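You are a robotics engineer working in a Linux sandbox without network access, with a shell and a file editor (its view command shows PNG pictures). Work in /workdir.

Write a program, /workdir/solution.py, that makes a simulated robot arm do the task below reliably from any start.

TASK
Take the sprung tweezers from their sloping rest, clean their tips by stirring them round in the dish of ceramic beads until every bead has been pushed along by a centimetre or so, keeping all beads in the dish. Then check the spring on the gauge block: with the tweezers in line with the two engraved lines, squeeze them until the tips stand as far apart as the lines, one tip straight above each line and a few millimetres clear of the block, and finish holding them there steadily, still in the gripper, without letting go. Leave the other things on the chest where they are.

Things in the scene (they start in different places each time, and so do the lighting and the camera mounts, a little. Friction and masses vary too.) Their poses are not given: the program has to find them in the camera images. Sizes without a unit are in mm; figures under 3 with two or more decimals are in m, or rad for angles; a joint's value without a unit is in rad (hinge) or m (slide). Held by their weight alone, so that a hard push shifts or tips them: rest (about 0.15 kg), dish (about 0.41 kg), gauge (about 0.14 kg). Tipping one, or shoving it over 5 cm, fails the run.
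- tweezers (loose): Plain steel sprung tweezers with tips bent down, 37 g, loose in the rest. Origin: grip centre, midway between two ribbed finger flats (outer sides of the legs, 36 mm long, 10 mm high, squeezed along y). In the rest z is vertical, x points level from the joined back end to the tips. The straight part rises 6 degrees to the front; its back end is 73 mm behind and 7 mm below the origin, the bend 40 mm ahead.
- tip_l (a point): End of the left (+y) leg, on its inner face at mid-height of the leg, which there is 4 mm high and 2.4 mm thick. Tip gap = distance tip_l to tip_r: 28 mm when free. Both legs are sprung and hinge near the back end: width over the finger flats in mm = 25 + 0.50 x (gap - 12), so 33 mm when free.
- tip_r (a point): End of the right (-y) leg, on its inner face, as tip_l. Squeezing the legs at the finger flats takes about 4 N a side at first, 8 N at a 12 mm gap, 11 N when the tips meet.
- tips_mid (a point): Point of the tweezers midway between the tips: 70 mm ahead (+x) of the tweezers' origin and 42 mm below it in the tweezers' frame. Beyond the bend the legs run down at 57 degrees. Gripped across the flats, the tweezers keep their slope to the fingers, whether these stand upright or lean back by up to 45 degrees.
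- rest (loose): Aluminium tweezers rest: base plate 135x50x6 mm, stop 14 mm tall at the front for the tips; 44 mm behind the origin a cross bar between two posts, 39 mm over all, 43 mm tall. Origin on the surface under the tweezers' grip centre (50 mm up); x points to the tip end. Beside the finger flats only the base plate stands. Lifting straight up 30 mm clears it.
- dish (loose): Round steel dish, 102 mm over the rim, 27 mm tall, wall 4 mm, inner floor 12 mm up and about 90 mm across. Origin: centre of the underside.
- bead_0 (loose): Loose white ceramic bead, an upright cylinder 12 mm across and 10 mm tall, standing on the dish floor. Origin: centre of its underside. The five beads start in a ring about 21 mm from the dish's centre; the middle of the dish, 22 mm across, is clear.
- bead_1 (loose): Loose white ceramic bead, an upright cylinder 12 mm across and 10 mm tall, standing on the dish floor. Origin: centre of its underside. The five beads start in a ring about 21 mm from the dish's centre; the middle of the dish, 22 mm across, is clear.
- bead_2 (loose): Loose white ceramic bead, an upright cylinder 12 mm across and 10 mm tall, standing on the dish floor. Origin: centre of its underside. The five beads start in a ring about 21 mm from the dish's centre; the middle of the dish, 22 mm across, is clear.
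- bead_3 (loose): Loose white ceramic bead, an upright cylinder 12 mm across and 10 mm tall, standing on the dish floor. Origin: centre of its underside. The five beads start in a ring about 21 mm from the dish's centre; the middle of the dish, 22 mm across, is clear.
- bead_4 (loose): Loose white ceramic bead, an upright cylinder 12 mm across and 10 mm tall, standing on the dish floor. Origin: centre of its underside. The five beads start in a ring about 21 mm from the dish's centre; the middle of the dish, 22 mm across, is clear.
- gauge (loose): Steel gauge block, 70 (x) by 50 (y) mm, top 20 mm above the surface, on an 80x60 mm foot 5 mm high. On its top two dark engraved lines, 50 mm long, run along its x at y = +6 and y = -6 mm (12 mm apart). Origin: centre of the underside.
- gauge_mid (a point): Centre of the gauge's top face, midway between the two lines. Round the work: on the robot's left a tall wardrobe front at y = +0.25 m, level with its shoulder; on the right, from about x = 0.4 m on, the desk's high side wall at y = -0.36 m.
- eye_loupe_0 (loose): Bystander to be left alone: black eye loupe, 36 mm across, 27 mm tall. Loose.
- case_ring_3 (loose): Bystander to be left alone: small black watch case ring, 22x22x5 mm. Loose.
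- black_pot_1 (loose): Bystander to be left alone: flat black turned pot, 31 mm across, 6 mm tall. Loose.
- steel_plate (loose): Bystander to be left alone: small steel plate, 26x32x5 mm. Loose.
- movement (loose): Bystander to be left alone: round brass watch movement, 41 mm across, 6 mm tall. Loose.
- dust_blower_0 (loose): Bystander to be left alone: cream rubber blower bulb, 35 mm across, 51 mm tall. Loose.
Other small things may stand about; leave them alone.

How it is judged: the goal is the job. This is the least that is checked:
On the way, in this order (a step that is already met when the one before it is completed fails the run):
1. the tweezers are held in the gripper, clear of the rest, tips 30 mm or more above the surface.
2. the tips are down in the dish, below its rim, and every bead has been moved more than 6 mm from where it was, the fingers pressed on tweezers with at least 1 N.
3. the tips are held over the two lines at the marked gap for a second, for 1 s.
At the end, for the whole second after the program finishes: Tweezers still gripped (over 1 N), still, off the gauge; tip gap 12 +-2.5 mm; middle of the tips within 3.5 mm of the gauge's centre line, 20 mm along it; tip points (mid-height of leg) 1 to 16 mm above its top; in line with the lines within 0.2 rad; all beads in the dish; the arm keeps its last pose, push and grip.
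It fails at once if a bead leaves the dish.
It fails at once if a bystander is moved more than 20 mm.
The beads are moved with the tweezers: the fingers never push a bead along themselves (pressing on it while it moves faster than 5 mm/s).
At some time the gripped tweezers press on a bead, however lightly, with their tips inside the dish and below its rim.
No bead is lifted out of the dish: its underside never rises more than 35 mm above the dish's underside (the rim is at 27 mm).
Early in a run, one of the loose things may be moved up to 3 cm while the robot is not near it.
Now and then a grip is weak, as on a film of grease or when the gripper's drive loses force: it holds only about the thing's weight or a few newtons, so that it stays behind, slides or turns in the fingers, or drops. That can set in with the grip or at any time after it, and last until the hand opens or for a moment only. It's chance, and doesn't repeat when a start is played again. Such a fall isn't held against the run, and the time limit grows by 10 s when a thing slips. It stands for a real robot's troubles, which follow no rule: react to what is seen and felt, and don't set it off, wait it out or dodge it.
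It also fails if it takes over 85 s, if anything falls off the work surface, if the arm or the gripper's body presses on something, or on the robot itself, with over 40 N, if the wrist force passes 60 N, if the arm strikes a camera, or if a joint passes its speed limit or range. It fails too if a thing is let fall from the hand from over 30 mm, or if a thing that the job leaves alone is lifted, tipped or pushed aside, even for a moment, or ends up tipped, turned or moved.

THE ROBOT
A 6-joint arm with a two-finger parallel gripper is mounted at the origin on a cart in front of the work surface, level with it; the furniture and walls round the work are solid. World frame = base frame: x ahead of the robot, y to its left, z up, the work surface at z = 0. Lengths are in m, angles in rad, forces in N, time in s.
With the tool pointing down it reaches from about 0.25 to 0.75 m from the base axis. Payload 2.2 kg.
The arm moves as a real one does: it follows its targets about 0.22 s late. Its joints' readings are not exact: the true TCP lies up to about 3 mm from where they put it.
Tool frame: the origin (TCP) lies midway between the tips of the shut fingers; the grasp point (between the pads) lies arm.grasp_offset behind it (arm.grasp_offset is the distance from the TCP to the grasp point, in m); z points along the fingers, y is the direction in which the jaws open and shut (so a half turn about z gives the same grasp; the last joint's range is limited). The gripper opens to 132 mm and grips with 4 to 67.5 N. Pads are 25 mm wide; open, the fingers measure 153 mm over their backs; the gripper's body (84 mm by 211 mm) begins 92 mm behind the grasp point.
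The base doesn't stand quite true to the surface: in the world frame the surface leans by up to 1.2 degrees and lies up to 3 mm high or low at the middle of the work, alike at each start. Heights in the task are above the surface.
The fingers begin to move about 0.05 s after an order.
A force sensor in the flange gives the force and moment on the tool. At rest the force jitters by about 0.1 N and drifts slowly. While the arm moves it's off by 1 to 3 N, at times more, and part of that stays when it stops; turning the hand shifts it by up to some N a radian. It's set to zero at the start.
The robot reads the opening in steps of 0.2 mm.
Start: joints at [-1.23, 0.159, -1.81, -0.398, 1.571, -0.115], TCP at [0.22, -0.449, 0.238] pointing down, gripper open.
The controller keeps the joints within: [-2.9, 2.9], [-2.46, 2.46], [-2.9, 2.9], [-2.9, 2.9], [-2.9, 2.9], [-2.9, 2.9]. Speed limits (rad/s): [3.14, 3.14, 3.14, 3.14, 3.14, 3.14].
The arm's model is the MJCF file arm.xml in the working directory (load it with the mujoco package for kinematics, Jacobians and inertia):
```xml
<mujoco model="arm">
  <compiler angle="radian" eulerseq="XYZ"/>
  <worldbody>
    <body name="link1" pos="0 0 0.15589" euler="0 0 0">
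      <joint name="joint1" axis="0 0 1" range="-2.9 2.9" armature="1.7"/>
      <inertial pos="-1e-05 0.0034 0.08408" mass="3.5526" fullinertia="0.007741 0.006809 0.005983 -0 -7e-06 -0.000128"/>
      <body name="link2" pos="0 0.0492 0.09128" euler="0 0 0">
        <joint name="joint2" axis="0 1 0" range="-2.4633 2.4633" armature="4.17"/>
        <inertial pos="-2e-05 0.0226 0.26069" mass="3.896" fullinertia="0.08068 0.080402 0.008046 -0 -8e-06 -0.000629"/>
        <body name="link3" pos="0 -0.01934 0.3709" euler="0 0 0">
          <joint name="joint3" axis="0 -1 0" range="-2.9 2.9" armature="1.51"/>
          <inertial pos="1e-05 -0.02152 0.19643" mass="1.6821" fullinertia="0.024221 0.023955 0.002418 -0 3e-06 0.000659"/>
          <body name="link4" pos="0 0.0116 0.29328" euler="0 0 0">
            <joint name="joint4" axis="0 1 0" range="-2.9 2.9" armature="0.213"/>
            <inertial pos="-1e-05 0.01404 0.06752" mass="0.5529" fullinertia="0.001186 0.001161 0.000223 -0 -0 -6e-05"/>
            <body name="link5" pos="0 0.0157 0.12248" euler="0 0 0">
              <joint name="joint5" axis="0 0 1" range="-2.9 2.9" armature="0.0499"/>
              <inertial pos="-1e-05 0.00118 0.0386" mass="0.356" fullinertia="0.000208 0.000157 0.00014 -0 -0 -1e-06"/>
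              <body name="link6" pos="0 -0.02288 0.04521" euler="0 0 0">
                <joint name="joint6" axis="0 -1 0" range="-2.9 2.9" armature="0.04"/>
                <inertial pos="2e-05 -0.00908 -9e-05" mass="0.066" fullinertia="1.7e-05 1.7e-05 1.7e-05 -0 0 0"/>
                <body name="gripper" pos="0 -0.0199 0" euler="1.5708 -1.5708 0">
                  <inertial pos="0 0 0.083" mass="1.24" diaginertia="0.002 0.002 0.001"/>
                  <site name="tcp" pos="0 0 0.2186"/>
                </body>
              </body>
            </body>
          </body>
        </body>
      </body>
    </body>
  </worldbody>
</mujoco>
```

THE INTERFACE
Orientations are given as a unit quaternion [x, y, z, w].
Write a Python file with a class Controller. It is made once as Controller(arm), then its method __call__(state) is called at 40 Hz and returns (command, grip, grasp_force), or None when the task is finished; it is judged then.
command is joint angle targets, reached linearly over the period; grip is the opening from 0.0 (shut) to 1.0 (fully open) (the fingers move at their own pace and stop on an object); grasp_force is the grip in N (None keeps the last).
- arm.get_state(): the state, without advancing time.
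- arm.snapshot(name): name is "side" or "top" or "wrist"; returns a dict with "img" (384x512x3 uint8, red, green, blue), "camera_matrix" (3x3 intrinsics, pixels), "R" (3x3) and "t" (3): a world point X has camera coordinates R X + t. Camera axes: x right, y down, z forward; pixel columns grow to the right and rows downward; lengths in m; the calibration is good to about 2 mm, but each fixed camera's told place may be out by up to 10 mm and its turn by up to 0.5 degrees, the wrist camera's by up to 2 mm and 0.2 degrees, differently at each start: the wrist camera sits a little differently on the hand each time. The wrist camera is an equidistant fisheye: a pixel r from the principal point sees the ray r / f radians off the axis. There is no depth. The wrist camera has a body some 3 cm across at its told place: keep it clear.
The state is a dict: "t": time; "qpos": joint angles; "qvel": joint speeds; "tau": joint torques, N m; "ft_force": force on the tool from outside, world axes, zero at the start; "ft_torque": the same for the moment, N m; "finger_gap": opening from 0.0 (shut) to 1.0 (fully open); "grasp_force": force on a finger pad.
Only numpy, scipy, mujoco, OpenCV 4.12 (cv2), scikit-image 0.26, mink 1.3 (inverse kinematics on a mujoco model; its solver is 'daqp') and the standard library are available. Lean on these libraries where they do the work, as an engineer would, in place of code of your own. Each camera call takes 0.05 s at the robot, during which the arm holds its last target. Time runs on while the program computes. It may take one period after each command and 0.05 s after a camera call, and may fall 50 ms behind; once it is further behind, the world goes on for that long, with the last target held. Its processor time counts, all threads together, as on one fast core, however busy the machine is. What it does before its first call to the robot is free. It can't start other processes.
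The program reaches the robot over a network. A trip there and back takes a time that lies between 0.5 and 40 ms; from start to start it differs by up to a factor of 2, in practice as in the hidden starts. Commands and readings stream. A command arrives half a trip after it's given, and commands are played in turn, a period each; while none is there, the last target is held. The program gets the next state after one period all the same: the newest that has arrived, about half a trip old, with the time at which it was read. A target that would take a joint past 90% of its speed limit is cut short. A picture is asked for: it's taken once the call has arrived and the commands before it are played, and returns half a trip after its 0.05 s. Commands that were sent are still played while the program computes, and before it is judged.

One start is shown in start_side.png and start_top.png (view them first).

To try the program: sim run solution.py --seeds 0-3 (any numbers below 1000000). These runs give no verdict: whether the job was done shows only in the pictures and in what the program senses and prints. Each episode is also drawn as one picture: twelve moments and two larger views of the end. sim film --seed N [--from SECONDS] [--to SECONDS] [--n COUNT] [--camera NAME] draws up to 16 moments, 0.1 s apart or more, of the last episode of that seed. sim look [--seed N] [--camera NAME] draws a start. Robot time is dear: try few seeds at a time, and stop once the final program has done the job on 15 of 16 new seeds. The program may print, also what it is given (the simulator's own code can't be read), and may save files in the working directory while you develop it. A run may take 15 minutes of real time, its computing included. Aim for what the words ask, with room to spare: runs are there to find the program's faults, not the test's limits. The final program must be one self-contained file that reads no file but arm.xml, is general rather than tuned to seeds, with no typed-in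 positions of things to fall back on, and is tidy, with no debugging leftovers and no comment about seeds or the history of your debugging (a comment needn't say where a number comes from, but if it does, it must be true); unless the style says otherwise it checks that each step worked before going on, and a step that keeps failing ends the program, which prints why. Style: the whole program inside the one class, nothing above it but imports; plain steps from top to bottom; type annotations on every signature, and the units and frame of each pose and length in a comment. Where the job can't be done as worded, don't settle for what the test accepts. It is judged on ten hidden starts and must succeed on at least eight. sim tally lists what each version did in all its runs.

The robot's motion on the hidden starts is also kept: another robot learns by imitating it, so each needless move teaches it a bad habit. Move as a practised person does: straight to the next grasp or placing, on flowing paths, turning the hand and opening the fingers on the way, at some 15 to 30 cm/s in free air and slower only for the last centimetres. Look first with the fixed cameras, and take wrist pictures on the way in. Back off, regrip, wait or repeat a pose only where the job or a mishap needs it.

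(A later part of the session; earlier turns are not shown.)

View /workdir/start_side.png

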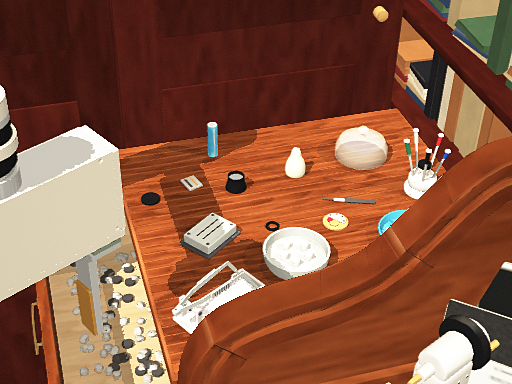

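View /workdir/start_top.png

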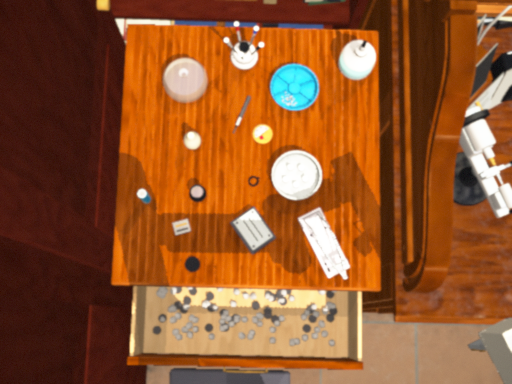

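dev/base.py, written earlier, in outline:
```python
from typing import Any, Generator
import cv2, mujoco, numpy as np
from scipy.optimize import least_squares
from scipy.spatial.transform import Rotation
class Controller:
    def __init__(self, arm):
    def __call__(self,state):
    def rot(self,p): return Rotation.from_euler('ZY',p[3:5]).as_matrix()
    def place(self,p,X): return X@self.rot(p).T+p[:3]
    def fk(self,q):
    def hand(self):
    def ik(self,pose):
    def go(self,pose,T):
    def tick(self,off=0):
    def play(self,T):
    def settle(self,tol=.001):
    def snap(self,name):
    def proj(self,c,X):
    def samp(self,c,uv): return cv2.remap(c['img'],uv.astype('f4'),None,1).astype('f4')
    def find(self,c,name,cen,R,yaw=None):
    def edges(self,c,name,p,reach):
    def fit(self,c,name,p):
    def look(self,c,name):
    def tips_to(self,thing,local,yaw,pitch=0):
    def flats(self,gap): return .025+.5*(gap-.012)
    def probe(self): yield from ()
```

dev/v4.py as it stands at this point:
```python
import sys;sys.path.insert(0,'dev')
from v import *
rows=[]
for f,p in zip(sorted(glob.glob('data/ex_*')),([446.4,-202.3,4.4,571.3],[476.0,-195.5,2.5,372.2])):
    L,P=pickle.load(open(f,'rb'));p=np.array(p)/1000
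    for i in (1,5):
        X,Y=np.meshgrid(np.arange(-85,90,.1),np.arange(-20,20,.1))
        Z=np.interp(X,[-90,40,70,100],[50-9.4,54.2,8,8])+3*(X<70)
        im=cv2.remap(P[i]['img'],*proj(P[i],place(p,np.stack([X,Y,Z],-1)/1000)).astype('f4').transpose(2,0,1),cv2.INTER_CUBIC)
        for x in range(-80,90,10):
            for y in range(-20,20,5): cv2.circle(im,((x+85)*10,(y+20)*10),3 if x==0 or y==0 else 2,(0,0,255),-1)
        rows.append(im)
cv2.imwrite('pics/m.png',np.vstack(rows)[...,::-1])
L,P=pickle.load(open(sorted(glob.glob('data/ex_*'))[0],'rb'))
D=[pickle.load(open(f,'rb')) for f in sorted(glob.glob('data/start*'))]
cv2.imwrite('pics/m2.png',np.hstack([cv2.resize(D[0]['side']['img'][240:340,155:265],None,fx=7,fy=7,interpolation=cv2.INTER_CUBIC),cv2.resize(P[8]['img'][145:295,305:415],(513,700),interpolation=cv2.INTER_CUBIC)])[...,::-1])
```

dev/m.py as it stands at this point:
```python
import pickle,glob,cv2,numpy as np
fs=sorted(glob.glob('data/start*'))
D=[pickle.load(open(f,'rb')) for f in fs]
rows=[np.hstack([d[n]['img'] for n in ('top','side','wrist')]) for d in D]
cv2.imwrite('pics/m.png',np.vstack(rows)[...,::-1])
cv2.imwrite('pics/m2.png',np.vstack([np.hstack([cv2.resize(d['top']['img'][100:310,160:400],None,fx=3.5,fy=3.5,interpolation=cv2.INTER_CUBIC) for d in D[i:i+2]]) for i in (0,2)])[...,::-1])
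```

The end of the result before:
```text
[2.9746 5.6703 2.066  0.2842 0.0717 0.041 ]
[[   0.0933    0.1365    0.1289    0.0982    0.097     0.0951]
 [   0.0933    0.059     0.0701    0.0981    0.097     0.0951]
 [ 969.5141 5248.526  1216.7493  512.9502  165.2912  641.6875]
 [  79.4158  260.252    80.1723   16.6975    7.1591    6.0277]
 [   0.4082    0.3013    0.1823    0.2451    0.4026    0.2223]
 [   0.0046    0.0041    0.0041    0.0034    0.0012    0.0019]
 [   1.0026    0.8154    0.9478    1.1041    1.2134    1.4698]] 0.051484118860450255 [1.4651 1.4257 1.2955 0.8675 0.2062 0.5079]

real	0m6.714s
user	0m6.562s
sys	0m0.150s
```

```bash
cd /workdir; cat > dev/ff.py <<'E'
import sys,pickle,numpy as np,types
sys.path.insert(0,'dev')
import base
np.set_printoptions(precision=4,suppress=True,linewidth=160)
# air test of stiction feed-forward settings
class Controller(base.Controller):
    def __init__(s,arm):
        super().__init__(arm);s.log=[];s.gain=0;s.Ti=.2;s.sg=np.zeros(6);s.lp=np.zeros(6);s.prev=None
    def __call__(s,st):
        r=super().__call__(st)
        if r is None: pickle.dump((s.log,[]),open('/workdir/data/ff.pkl','wb'));return r
        v=(r[0]-s.prev)/.025 if s.prev is not None else 0*r[0];s.prev=r[0]
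        s.sg=np.clip(s.sg+v*.025/.0005,-1,1);s.lp+=(s.sg-s.lp)*.025/s.Ti
        r=(r[0]+s.gain*np.array([.0046,.0041,.0041,.0034,.0012,.0019])*(s.sg-s.lp),)+r[1:]
        s.log.append((st,r,s.hand()));return r
    def job(s):
        s.joints=np.array(s.state['qpos']);s.goal=s.hand()
        s.go(np.array([.58,-.15,.13,.2,.1]),2.5);yield from s.play(2.7)
        a=0
        for g,Ti,per in [(0,.2,1.6),(0,.2,1.6),(1,.25,1.6),(1.5,.2,1.6),(2.5,.12,1.6),(0,.2,2.6),(1,.25,2.6),(1.5,.2,2.6),(2.5,.12,2.6)]:
            s.gain=g;s.Ti=Ti;Z=[]
            for k in range(int(1.3*per*40)):
                a+=2*np.pi*.025/per;r=min(.02,a*.005)
                yield from s.tick(np.array([r*np.cos(a),r*np.sin(a),0,0,0]))
                Z.append(s.place(s.hand(),s.TIPS)-s.place(s.goal,s.TIPS))
            Z=np.array(Z[-int(per*40):])*1000;R=np.hypot(Z[:,0],Z[:,1]);print(g,Ti,per,'z',Z[:,2].min().round(1),Z[:,2].max().round(1),'r',R.min().round(1),R.max().round(1))
E
sed -i "s#sys.path.insert(0,'dev')#sys.path.insert(0,'/workdir/dev')#" dev/ff.py; sim run dev/ff.py --seeds 6
```

```text
seed 6: ran (27.89 s)
  peaks (forces smoothed over 0.04 s; joint_speed as a share of its limit): {'wrist_N': 1.05, 'joint_speed': 0.22}
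  printed:
    0 0.2 1.6 z -3.8 3.6 r 5.1 21.7
    0 0.2 1.6 z -3.8 3.6 r 17.3 21.8
    1 0.25 1.6 z -2.1 1.9 r 17.2 19.8
    1.5 0.2 1.6 z -1.5 1.4 r 17.0 19.3
    2.5 0.12 1.6 z -1.5 1.4 r 16.4 19.2
    0 0.2 2.6 z -3.7 3.5 r 18.6 22.8
    1 0.25 2.6 z -1.6 1.5 r 18.6 20.7
    1.5 0.2 2.6 z -1.0 0.9 r 18.5 20.0
    2.5 0.12 2.6 z -0.9 0.8 r 18.4 20.0
seed 6 drawn, picture: /workdir/pics/film_9_6.png
1 run
```

```bash
cd /workdir; cat > dev/tw.py <<'E'
import sys;sys.path.insert(0,'dev')
import pickle,glob,cv2,numpy as np,time,base,types
from scipy.spatial.transform import Rotation
np.set_printoptions(precision=1,suppress=True,linewidth=160)
B=base.Controller(types.SimpleNamespace(grasp_offset=.0115))
def outline(gap,par=(0,0,0,0)):
    rows=[]
    X=np.eye(3)[0];Y=np.eye(3)[1]
    def leg(x,s):
        y=np.interp(x,[-73,-62,-30,40,70],[2.4,3.4,10.9,14.8,15.2])+np.interp(x,[-62,-30,0,40,70],[par[0],par[1],par[2],par[3],0])-(28-gap*1000)/2*max(x+70,0)/140
        return np.array([x,s*y,np.interp(x,[-73,40,70],[-7.3,4.2,-42])])
    for s in(1,-1):
        for x in np.r_[-70:40:3.,41:70:2.]:
            c=leg(x,s);t=leg(x+.1,s)-c;t/=np.linalg.norm(t);h=np.cross(t,Y)*np.interp(x,[40,70],[3.5,2])
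            if x>-54: rows.append([c,t,-s*Y,1.2*Y,h])
            if abs(x)<18: rows.append([c+s*Y*2.1,t,s*Y,1.2*Y,h/3.5*5])
            else: rows.append([c,t,s*Y,1.2*Y,h])
        rows+=[[leg(70,s),Y,X,0*Y,h]]*5
        for e in(1,-1): rows+=[[leg(18*e,s)+s*Y*2.3,Y,e*X,0*Y,np.array([-.5,0,5])]]*4
        rows+=[[leg(-73,s),Y,-X,0*Y,np.array([-.4,0,3.5])]]*3
    return np.array(rows)/1000
def features(c):
    f=c['img'].astype('f4')+8
    return cv2.merge([f[...,2]/f[...,1],np.log(f[...,1])])
def score(c,F,O,poses,mean,d=1.):
    R=Rotation.from_euler('ZYX',mean[3:]).as_matrix();C=O[:,0]@R.T+mean[:3];uv=B.proj(c,C)
    E,D,A,H=B.proj(c,C+O[:,1:].transpose(1,0,2)@R.T)-uv
    n=E[:,::-1]*[1,-1];n*=(np.sign((n*D).sum(1))/(np.linalg.norm(n,axis=1)+1e-9))[:,None]
    w=(abs((n*A).sum(1))+abs((n*H).sum(1)))[:,None]
    Rs=Rotation.from_euler('ZYX',poses[:,3:]).as_matrix()
    e=B.proj(c,O[:,0]@Rs.transpose(0,2,1)+poses[:,None,:3])+n*w
    i,o=[cv2.remap(F,(e+k*n).astype('f4'),None,1,borderMode=cv2.BORDER_REPLICATE) for k in(-d,d)]
    b=i[...,0]-o[...,0]
    s=.35*np.clip(b/.06,-1,1)+.65*np.clip(b/.6,-1,1)+.4*np.clip((o[...,1]-i[...,1])/.4,0,1)*(o[...,0]>.85)*(i[...,0]>.85)
    return s,e
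def fit(views,O,mean,sig,n=120,its=7):
    rng=np.random.default_rng(0);Fs=[features(c) for c in views];cov=np.diag(np.array(sig)**2)
    for it in range(its):
        P=rng.multivariate_normal(mean,cov,n,method='eigh');P[0]=mean
        s=sum(score(c,F,O,P,mean,1.6 if it<2 else 1)[0].mean(1) for c,F in zip(views,Fs))/len(views)
        el=P[np.argsort(-s)[:n//8]];dv=el-mean;cov=.25*cov+.75*dv.T@dv/len(el)*.8;mean=el.mean(0)
    return mean,s.max()
def inhand(c):
    global MOUNT
    return dict(c,**MOUNT)
D=pickle.load(open(sorted(glob.glob('data/start*'))[0],'rb'));p,R=B.fk(D['state']['qpos']);w=D['wrist'];MOUNT=dict(R=w['R']@R,t=w['R']@p+w['t'])
def draw(c,O,m):
    s,e=score(c,features(c),O,m[None],m);im=cv2.resize(c['img'][95:315,205:285],None,fx=4,fy=4,interpolation=cv2.INTER_CUBIC)
    for a in e[0]: cv2.circle(im,tuple(((a-[205,95]+.5)*4).astype(int)),1,(0,255,0),-1)
    return im
if __name__=='__main__':
  rows=[]
  for f in sorted(glob.glob('data/p_*')):
    L,P=pickle.load(open(f,'rb'));W=[p for p in P if p['name']=='wrist'];row=[]
    for i in range(3,len(W)):
        c=inhand(W[i]);O=outline(.012+2*(c['state']['finger_gap']*.132-.025));t=time.process_time()
        m,s=fit([c],O,np.zeros(6),[.002,.0015,.003,.004,.03,1e-4],its=10);t=time.process_time()-t
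        print(i,m*1000,'tip',(Rotation.from_euler('ZYX',m[3:]).apply(B.TIPS)+m[:3])*1000,round(s,2),round(t,3))
        if i in(3,4,5,13,15,17): row.append(draw(c,O,m))
    rows.append(np.hstack(row))
  cv2.imwrite('pics/m.png',np.vstack(rows)[...,::-1])
E
OMP_NUM_THREADS=1 python dev/tw.py
```

View /workdir/pics/m.png

```text
3 [  0.1  -1.9   2.1 -14.7  26.6  -0.2] tip [ 68.9  -2.9 -41.7] 0.28 0.018
4 [ -1.4  -1.7   6.  -16.1 -19.8  -0.1] tip [ 69.4  -2.8 -34.6] 0.32 0.016
5 [  1.6  -1.9   7.3 -13.2  52.5   0.2] tip [ 69.2  -2.8 -38.3] 0.48 0.015
6 [  2.5  -2.1   4.7 -10.4 -75.7  -0.2] tip [ 75.5  -2.9 -31.9] 0.37 0.015
7 [ 3.8 -2.1 12.3 -4.3 14.4  0.2] tip [ 73.2  -2.4 -30.8] 0.29 0.015
8 [   2.9   -2.1    6.1   -7.8 -150.5    0.1] tip [ 78.4  -2.7 -25. ] 0.3 0.015
9 [  3.8  -1.9  11.2 -13.1 -58.1  -0.1] tip [ 76.2  -2.9 -26.7] 0.3 0.015
10 [  3.4  -2.   10.1 -13.9 -72.3   0.1] tip [ 76.3  -3.  -26.7] 0.39 0.015
11 [  3.4  -2.   10.6 -10.3 -44.2  -0. ] tip [ 75.2  -2.7 -28.3] 0.31 0.014
12 [  2.7  -1.9   9.1 -10.5   3.    0. ] tip [ 72.5  -2.7 -33.2] 0.31 0.014
13 [ 1.2 -1.6  4.3 -6.8 14.4  0. ] tip [ 70.6  -2.1 -38.7] 0.61 0.015
14 [ 2.  -1.8  8.5 -7.7 -2.3 -0.1] tip [ 72.1  -2.3 -33.3] 0.49 0.015
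15 [  1.2  -1.7   6.5  -9.6 -41.7  -0. ] tip [ 72.9  -2.4 -32.5] 0.49 0.014
16 [  2.6  -1.7   8.2  -8.8 -19.6  -0.2] tip [ 73.4  -2.4 -32.4] 0.49 0.015
17 [  1.   -1.7   6.   -7.3 -50.3   0. ] tip [ 73.   -2.2 -32.4] 0.48 0.015
3 [  0.1  -2.3  -1.4  -9.6 -37.6  -0. ] tip [ 71.6  -3.  -40.8] 0.27 0.016
4 [  2.1  -2.2   2.6  -8.4 -46.4  -0. ] tip [ 73.9  -2.8 -36.1] 0.28 0.016
5 [ 1.2 -2.3  0.2 -7.5 42.2  0.1] tip [ 69.3  -2.8 -44.7] 0.38 0.016
6 [  2.4  -1.9  10.  -19.2  30.7  -0.1] tip [ 71.1  -3.2 -34.2] 0.34 0.016
7 [  2.9  -1.9   9.6 -16.4  21.8  -0.1] tip [ 71.9  -3.  -33.9] 0.3 0.016
8 [  3.2  -1.9  10.2 -16.1   4.8  -0.1] tip [ 73.   -3.1 -32.2] 0.3 0.016
9 [  2.7  -1.9   9.1 -13.2  21.8  -0.1] tip [ 71.7  -2.8 -34.5] 0.34 0.016
10 [  3.5  -2.   11.4 -12.  -31.7  -0.1] tip [ 74.7  -2.8 -28.4] 0.35 0.016
11 [  2.2  -1.8   7.3 -13.   18.   -0.1] tip [ 71.4  -2.7 -35.9] 0.28 0.016
12 [  1.5  -1.8   6.4 -12.8  14.8  -0.1] tip [ 70.9  -2.7 -36.6] 0.31 0.016
13 [ 1.6 -1.7  5.2 -6.4 28.3  0. ] tip [ 70.4  -2.2 -38.7] 0.63 0.016
14 [  3.   -1.8   8.1  -6.5 -23.3  -0.1] tip [ 74.   -2.2 -32.3] 0.49 0.016
15 [ 1.8 -1.7  7.2 -6.7  3.   0.1] tip [ 71.6  -2.2 -35. ] 0.47 0.015
16 [  3.4  -1.8  10.2  -4.5 -67.9  -0. ] tip [ 76.1  -2.1 -27. ] 0.47 0.015
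17 [  3.   -1.9  10.5   0.4 -93.3   0.3] tip [ 76.6  -1.8 -24.8] 0.46 0.015
```

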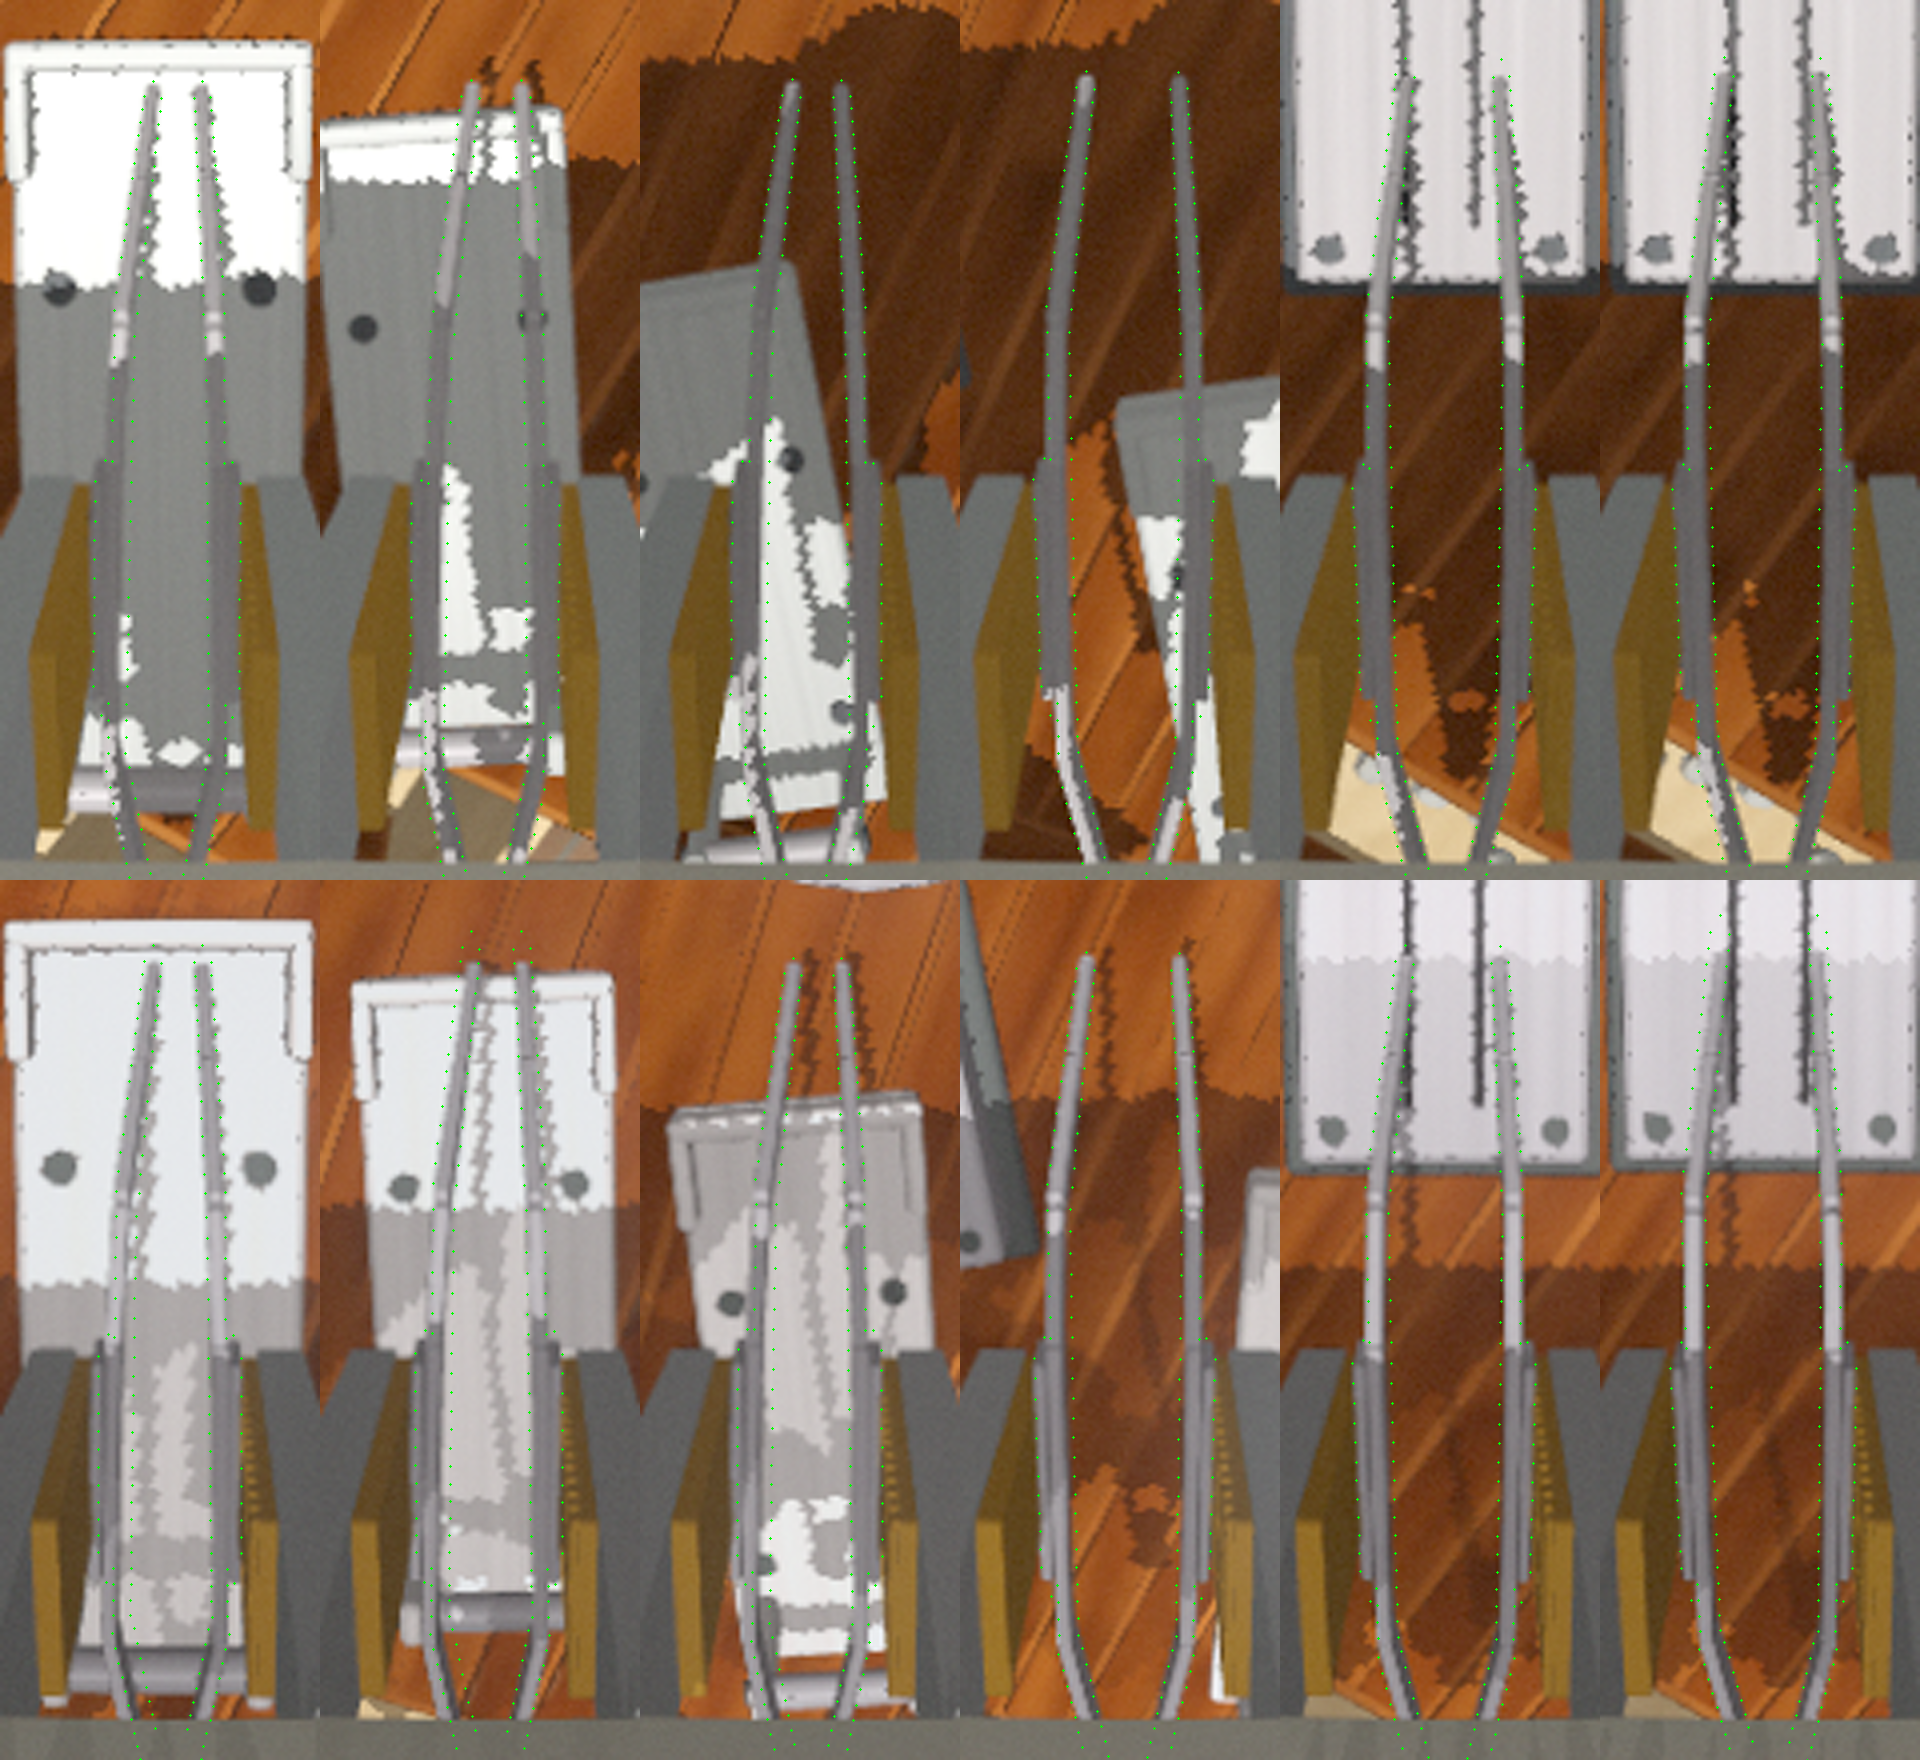

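```bash
cd /workdir; cat > dev/tw2.py <<'E'
from tw import *
for f in sorted(glob.glob('data/p_*')):
    L,P=pickle.load(open(f,'rb'));W=[p for p in P if p['name']=='wrist']
    for i in (5,13,15):
        c=inhand(W[i]);gap=12+2*(c['state']['finger_gap']*132-25);F=features(c)[...,0]
        print(i,'gap',round(gap,2))
        for x in (-44,-40,-36,-32,-28,-22,-10,0,16,22,30,38,45,55,65,68):
            z=np.interp(x,[-73,40,70],[-7.3,4.2,-42])-2+2
            y=np.arange(-20,16,.05);uv=B.proj(c,np.c_[x+0*y,y,z+0*y]/1000);pr=cv2.remap(F,uv[None].astype('f4'),None,1)[0]
            k=np.nonzero(np.diff((pr>.72).astype(int)))[0];e=y[k]
            if len(e)>=4:
                e=e[np.argsort(abs(e+2))][:4];e.sort();cl=(28-gap)/2*(x+70)/140
                print('   ',x,'inner %.2f outer %.2f mid %.2f'%((e[2]-e[1])/2+cl,(e[3]-e[0])/2+cl,e.mean()))
E
cd dev; cd ..; PYTHONPATH=dev python dev/tw2.py
```

```text
Traceback (most recent call last):
  File "/workdir/dev/tw2.py", line 1, in <module>
    from tw import *
  File "/workdir/dev/tw.py", line 2, in <module>
    import pickle,glob,cv2,numpy as np,time,base,types
ModuleNotFoundError: No module named 'cv2'
```

```bash
cd /workdir; python dev/tw2.py
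```

```text
5 gap 5.55
    -44 inner 5.83 outer 11.11 mid -1.31
    0 inner 16.54 outer 21.84 mid -1.00
    16 inner 9.22 outer 10.89 mid -10.31
    55 inner 13.37 outer 16.72 mid -2.62
    65 inner 13.42 outer 16.62 mid -2.77
    68 inner 13.46 outer 16.81 mid -2.82
13 gap 12.54
    -44 inner 5.84 outer 10.09 mid -1.25
    -40 inner 3.63 outer 8.93 mid -6.12
    -36 inner 7.80 outer 14.50 mid -2.50
    -32 inner 8.92 outer 14.80 mid -2.31
    -28 inner 9.84 outer 14.92 mid -2.29
    -22 inner 10.00 outer 15.10 mid -1.80
    -10 inner 9.64 outer 15.94 mid -0.65
    0 inner 9.44 outer 16.52 mid -0.26
    16 inner 8.75 outer 17.80 mid 0.43
    38 inner 13.54 outer 16.71 mid -1.74
    45 inner 13.45 outer 17.00 mid -1.85
    55 inner 13.65 outer 16.98 mid -1.96
    65 inner 13.68 outer 17.03 mid -2.07
    68 inner 13.50 outer 17.05 mid -2.10
15 gap 12.54
    -32 inner 8.72 outer 15.62 mid 0.13
    -28 inner 9.89 outer 13.17 mid -1.41
    -22 inner 10.63 outer 13.50 mid -1.46
    -10 inner 11.26 outer 15.99 mid -1.46
    0 inner 11.77 outer 16.52 mid -1.50
    16 inner 12.75 outer 17.67 mid -1.66
    22 inner 13.16 outer 16.21 mid -1.70
    30 inner 13.30 outer 16.50 mid -1.75
    38 inner 13.46 outer 16.69 mid -1.76
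5 gap 5.55
    -36 inner 7.50 outer 12.43 mid -1.56
    0 inner 16.94 outer 21.79 mid -1.00
    16 inner 17.79 outer 19.54 mid -1.77
    55 inner 13.62 outer 16.80 mid -2.76
    65 inner 13.57 outer 16.82 mid -3.07
    68 inner 13.56 outer 16.71 mid -3.15
13 gap 12.54
    -44 inner 6.01 outer 10.09 mid -1.29
    -40 inner 6.83 outer 10.98 mid -1.32
    -36 inner 7.93 outer 12.03 mid -1.30
    -32 inner 8.95 outer 13.00 mid -1.37
    -28 inner 9.89 outer 13.24 mid -1.42
    -22 inner 10.70 outer 13.85 mid -1.42
    -10 inner 11.36 outer 16.24 mid -1.46
    0 inner 11.57 outer 16.89 mid -1.56
    16 inner 12.75 outer 17.85 mid -1.62
    22 inner 5.26 outer 13.08 mid -2.89
    30 inner 13.35 outer 16.52 mid -1.74
    38 inner 13.59 outer 16.94 mid -1.80
    45 inner 13.50 outer 17.08 mid -1.86
    55 inner 13.80 outer 16.95 mid -1.97
    65 inner 13.80 outer 16.95 mid -2.12
    68 inner 13.82 outer 16.80 mid -2.14
15 gap 12.54
    -44 inner 6.01 outer 10.06 mid -1.30
    -40 inner 6.96 outer 11.03 mid -1.36
    -36 inner 7.95 outer 11.95 mid -1.30
    -32 inner 8.92 outer 12.97 mid -1.32
    -28 inner 9.89 outer 13.34 mid -1.42
    -22 inner 10.58 outer 13.83 mid -1.37
    -10 inner 11.26 outer 16.11 mid -1.50
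    0 inner 11.89 outer 16.79 mid -1.60
    16 inner 12.77 outer 17.77 mid -1.65
    22 inner 13.13 outer 16.36 mid -1.66
    30 inner 13.27 outer 16.55 mid -1.76
    38 inner 13.61 outer 16.76 mid -1.80
```

```bash
cd /workdir; python - <<'E'
s=open('dev/tw.py').read()
s=s.replace("[-73,-62,-30,40,70],[2.4,3.4,10.9,14.8,15.2])","[-73,-66,-28,40,70],[2.4,2.7,11.85,15.2,15.3])")
s=s.replace("np.r_[-70:40:3.,41:70:2.]","np.r_[-42:40:4.,41:70:3.]").replace("        rows+=[[leg(-73,s),Y,-X,0*Y,np.array([-.4,0,3.5])]]*3\n","")
s=s.replace("1.2*Y,h","1.4*Y,h").replace("s*Y*2.1","s*Y*1.8")
s=s.replace("]]*5","]]*8").replace("]]*4","]]*6").replace("n=120,its=7","n=200,its=7")
open('dev/tw.py','w').write(s)
E
OMP_NUM_THREADS=1 python dev/tw.py
```

```text
3 [  0.3  -1.7   2.2 -14.4  50.2  -0.1] tip [ 68.1  -2.7 -43.2] 0.33 0.02
4 [ -1.5  -1.5  -4.4 -17.7  -6.9  -0.1] tip [ 68.8  -2.7 -45.9] 0.4 0.018
5 [ -0.8  -1.6  -2.8 -15.2   1.3  -0. ] tip [ 69.2  -2.6 -44.9] 0.58 0.018
6 [ -0.9  -1.6  -3.2 -13.2  17.5  -0. ] tip [ 68.4  -2.5 -46.4] 0.49 0.018
7 [ -0.3  -1.6  -1.6 -10.9 -10.2  -0. ] tip [ 70.1  -2.4 -42.9] 0.38 0.018
8 [  0.5  -1.7   0.2  -9.5 -82.4   0.1] tip [ 73.7  -2.4 -35.9] 0.39 0.018
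9 [  0.8  -1.7   2.8 -12.9 -26.7   0.1] tip [ 71.9  -2.6 -37.3] 0.34 0.017
10 [   0.8   -1.7    1.4  -14.1 -115.3    0. ] tip [ 75.2  -2.7 -32.2] 0.48 0.017
11 [ -0.1  -1.6  -0.7 -13.  -78.3   0. ] tip [ 73.   -2.6 -37.1] 0.37 0.017
12 [  0.4  -1.7   2.4 -12.7  29.2   0.1] tip [ 69.1  -2.5 -41.6] 0.36 0.017
13 [ -0.4  -1.3  -2.4  -8.3 -13.1   0. ] tip [ 70.2  -1.9 -43.5] 0.71 0.017
14 [ -0.3  -1.5  -1.8 -12.4 -46.9  -0.1] tip [ 71.6  -2.3 -40.5] 0.58 0.017
15 [  0.1  -1.5  -1.2  -9.7 -14.8  -0.1] tip [ 70.7  -2.2 -42.1] 0.61 0.017
16 [  0.9  -1.6   1.  -10.4 -88.9  -0.2] tip [ 74.3  -2.4 -34.6] 0.58 0.017
17 [ -0.3  -1.5  -2.3  -7.8 -26.8  -0.1] tip [ 70.8  -2.1 -42.5] 0.57 0.017
3 [  0.5  -1.7   3.  -18.9  40.7   0.1] tip [ 68.7  -3.  -41.8] 0.37 0.018
4 [  0.4  -1.8   3.3 -15.4  34.9   0.1] tip [ 68.9  -2.8 -41.1] 0.43 0.017
5 [  0.5  -1.7   3.7 -17.7  35.6   0. ] tip [ 68.9  -2.9 -40.7] 0.51 0.017
6 [ -0.   -1.7  -1.4 -18.4 -18.8   0.2] tip [ 70.7  -3.  -42. ] 0.41 0.017
7 [  0.1  -1.7   0.7 -17.7  30.2  -0. ] tip [ 68.7  -2.9 -43.4] 0.36 0.017
8 [  0.4  -1.7   2.  -16.    7.8  -0. ] tip [ 70.1  -2.8 -40.5] 0.36 0.017
9 [  0.1  -1.6  -0.5 -14.  -42.3  -0. ] tip [ 71.8  -2.6 -39.6] 0.42 0.018
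10 [ -0.3  -1.6  -2.1 -14.8 -11.9  -0. ] tip [ 70.2  -2.7 -43.3] 0.44 0.018
11 [ -0.5  -1.6  -1.5 -11.8 -16.6  -0.1] tip [ 70.2  -2.5 -42.3] 0.35 0.018
12 [ -0.1  -1.6   1.7 -13.9 -12.2  -0. ] tip [ 70.4  -2.6 -39.5] 0.39 0.018
13 [ 0.2 -1.5 -1.  -7.8  2.   0. ] tip [ 70.1  -2.  -43.1] 0.76 0.018
14 [ -0.4  -1.4  -2.   -8.8 -10.5  -0.1] tip [ 70.   -2.1 -43.2] 0.59 0.018
15 [ -0.   -1.5  -0.8 -10.  -37.   -0. ] tip [ 71.5  -2.2 -40.1] 0.58 0.017
16 [ 0.2 -1.5 -0.9 -8.2  2.4  0. ] tip [ 70.1  -2.1 -43.1] 0.58 0.017
17 [   1.4   -1.6    3.5   -0.7 -146.7    0.1] tip [ 76.8  -1.7 -27.8] 0.53 0.017
```

```bash
cd /workdir; cat > dev/bd.py <<'E'
from tw import *
def beads(c,dish):
    g=np.arange(-50,51)/1000;X,Y=np.meshgrid(g,g)
    im=B.samp(c,B.proj(c,np.stack([X,Y,0*X+.022],-1)+dish[:3]))+8
    f=np.log(im[...,1])+3*np.log(im[...,1]/im[...,2]); f=cv2.GaussianBlur(f,(0,0),.8)
    sh=lambda a,r:cv2.warpAffine(f,np.array([[1,0,-r*np.cos(a)],[0,1,-r*np.sin(a)]]),f.shape,borderMode=cv2.BORDER_REPLICATE)
    s=np.sort([np.clip(sh(a,4)-sh(a,7.5),-.1,.2) for a in np.arange(16)*np.pi/8],0)[:12].mean(0)
    s[np.hypot(X,Y)>.041]=0;out=[];v=im.clip(0,255).astype('u1');v=cv2.resize(v,None,fx=3,fy=3)
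    for _ in range(6):
        k=np.unravel_index(s.argmax(),s.shape);out.append(round(float(s[k]),2));cv2.circle(v,(k[1]*3+1,k[0]*3+1),18,(255,0,0) if s[k]>.05 else (0,0,255));s[np.hypot(X-X[k],Y-Y[k])<.010]=0
    return out,v
rows=[]
for f in sorted(glob.glob('data/p_*')):
    L,P=pickle.load(open(f,'rb'));W=[p for p in P if p['name']=='wrist'];row=[];dish=W[-1]['things']['dish']
    for i in (6,8,10,11,12,15):
        o,v=beads(W[i],dish);print(i,o);row.append(v)
    rows.append(np.hstack(row))
    c=W[0];s,p=B.find(c,'rest',c['things']['rest'],.06);print(p*1000)
    for k in range(3): p,r,fr=B.fit(c,'rest',p);print(p*1000,r,fr)
X,n,e,fr=B.edges(c,'rest',p,3);im=cv2.resize(c['img'][20:220,120:280],None,fx=5,fy=5)
for a in e: cv2.circle(im,tuple(((a-[120,20]+.5)*5).astype(int)),1,(0,255,0),-1)
cv2.imwrite('pics/m2.png',im[...,::-1])
cv2.imwrite('pics/m.png',np.vstack(rows)[...,::-1])
E
python dev/bd.py
```

View /workdir/pics/m.png

View /workdir/pics/m2.png

```text
6 [0.2, 0.2, 0.19, 0.14, 0.12, 0.12]
8 [0.2, 0.2, 0.2, 0.2, 0.2, 0.14]
10 [0.2, 0.2, 0.2, 0.16, 0.12, 0.09]
11 [0.2, 0.2, 0.2, 0.2, 0.17, 0.12]
12 [0.2, 0.2, 0.18, 0.16, 0.14, 0.11]
15 [0.2, 0.2, 0.2, 0.2, 0.2, 0.07]
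[ 447.  -201.     0.   628.3    0. ]
[ 443.8 -206.5   23.5  574.8    0. ] 0.1453359224957707 0.9444444444444444
[ 443.8 -206.6   23.5  574.8    0. ] 0.15072217529415732 0.9444444444444444
[ 443.8 -206.6   23.5  574.8    0. ] 0.14906622915638046 0.9444444444444444
6 [0.2, 0.2, 0.2, 0.19, 0.18, 0.09]
8 [0.2, 0.2, 0.2, 0.2, 0.2, 0.14]
10 [0.2, 0.2, 0.2, 0.2, 0.19, 0.1]
11 [0.2, 0.2, 0.2, 0.2, 0.14, 0.11]
12 [0.2, 0.2, 0.2, 0.2, 0.18, 0.11]
15 [0.2, 0.16, 0.13, 0.13, 0.13, 0.1]
[ 477.  -195.     0.   418.9    0. ]
[ 473.6 -198.5   16.8  375.6    0. ] 0.14866726380722195 0.9583333333333334
[ 473.6 -198.5   16.8  375.7    0. ] 0.14340746692970668 0.9583333333333334
[ 473.6 -198.5   16.8  375.7    0. ] 0.14492479880552192 0.9583333333333334
```

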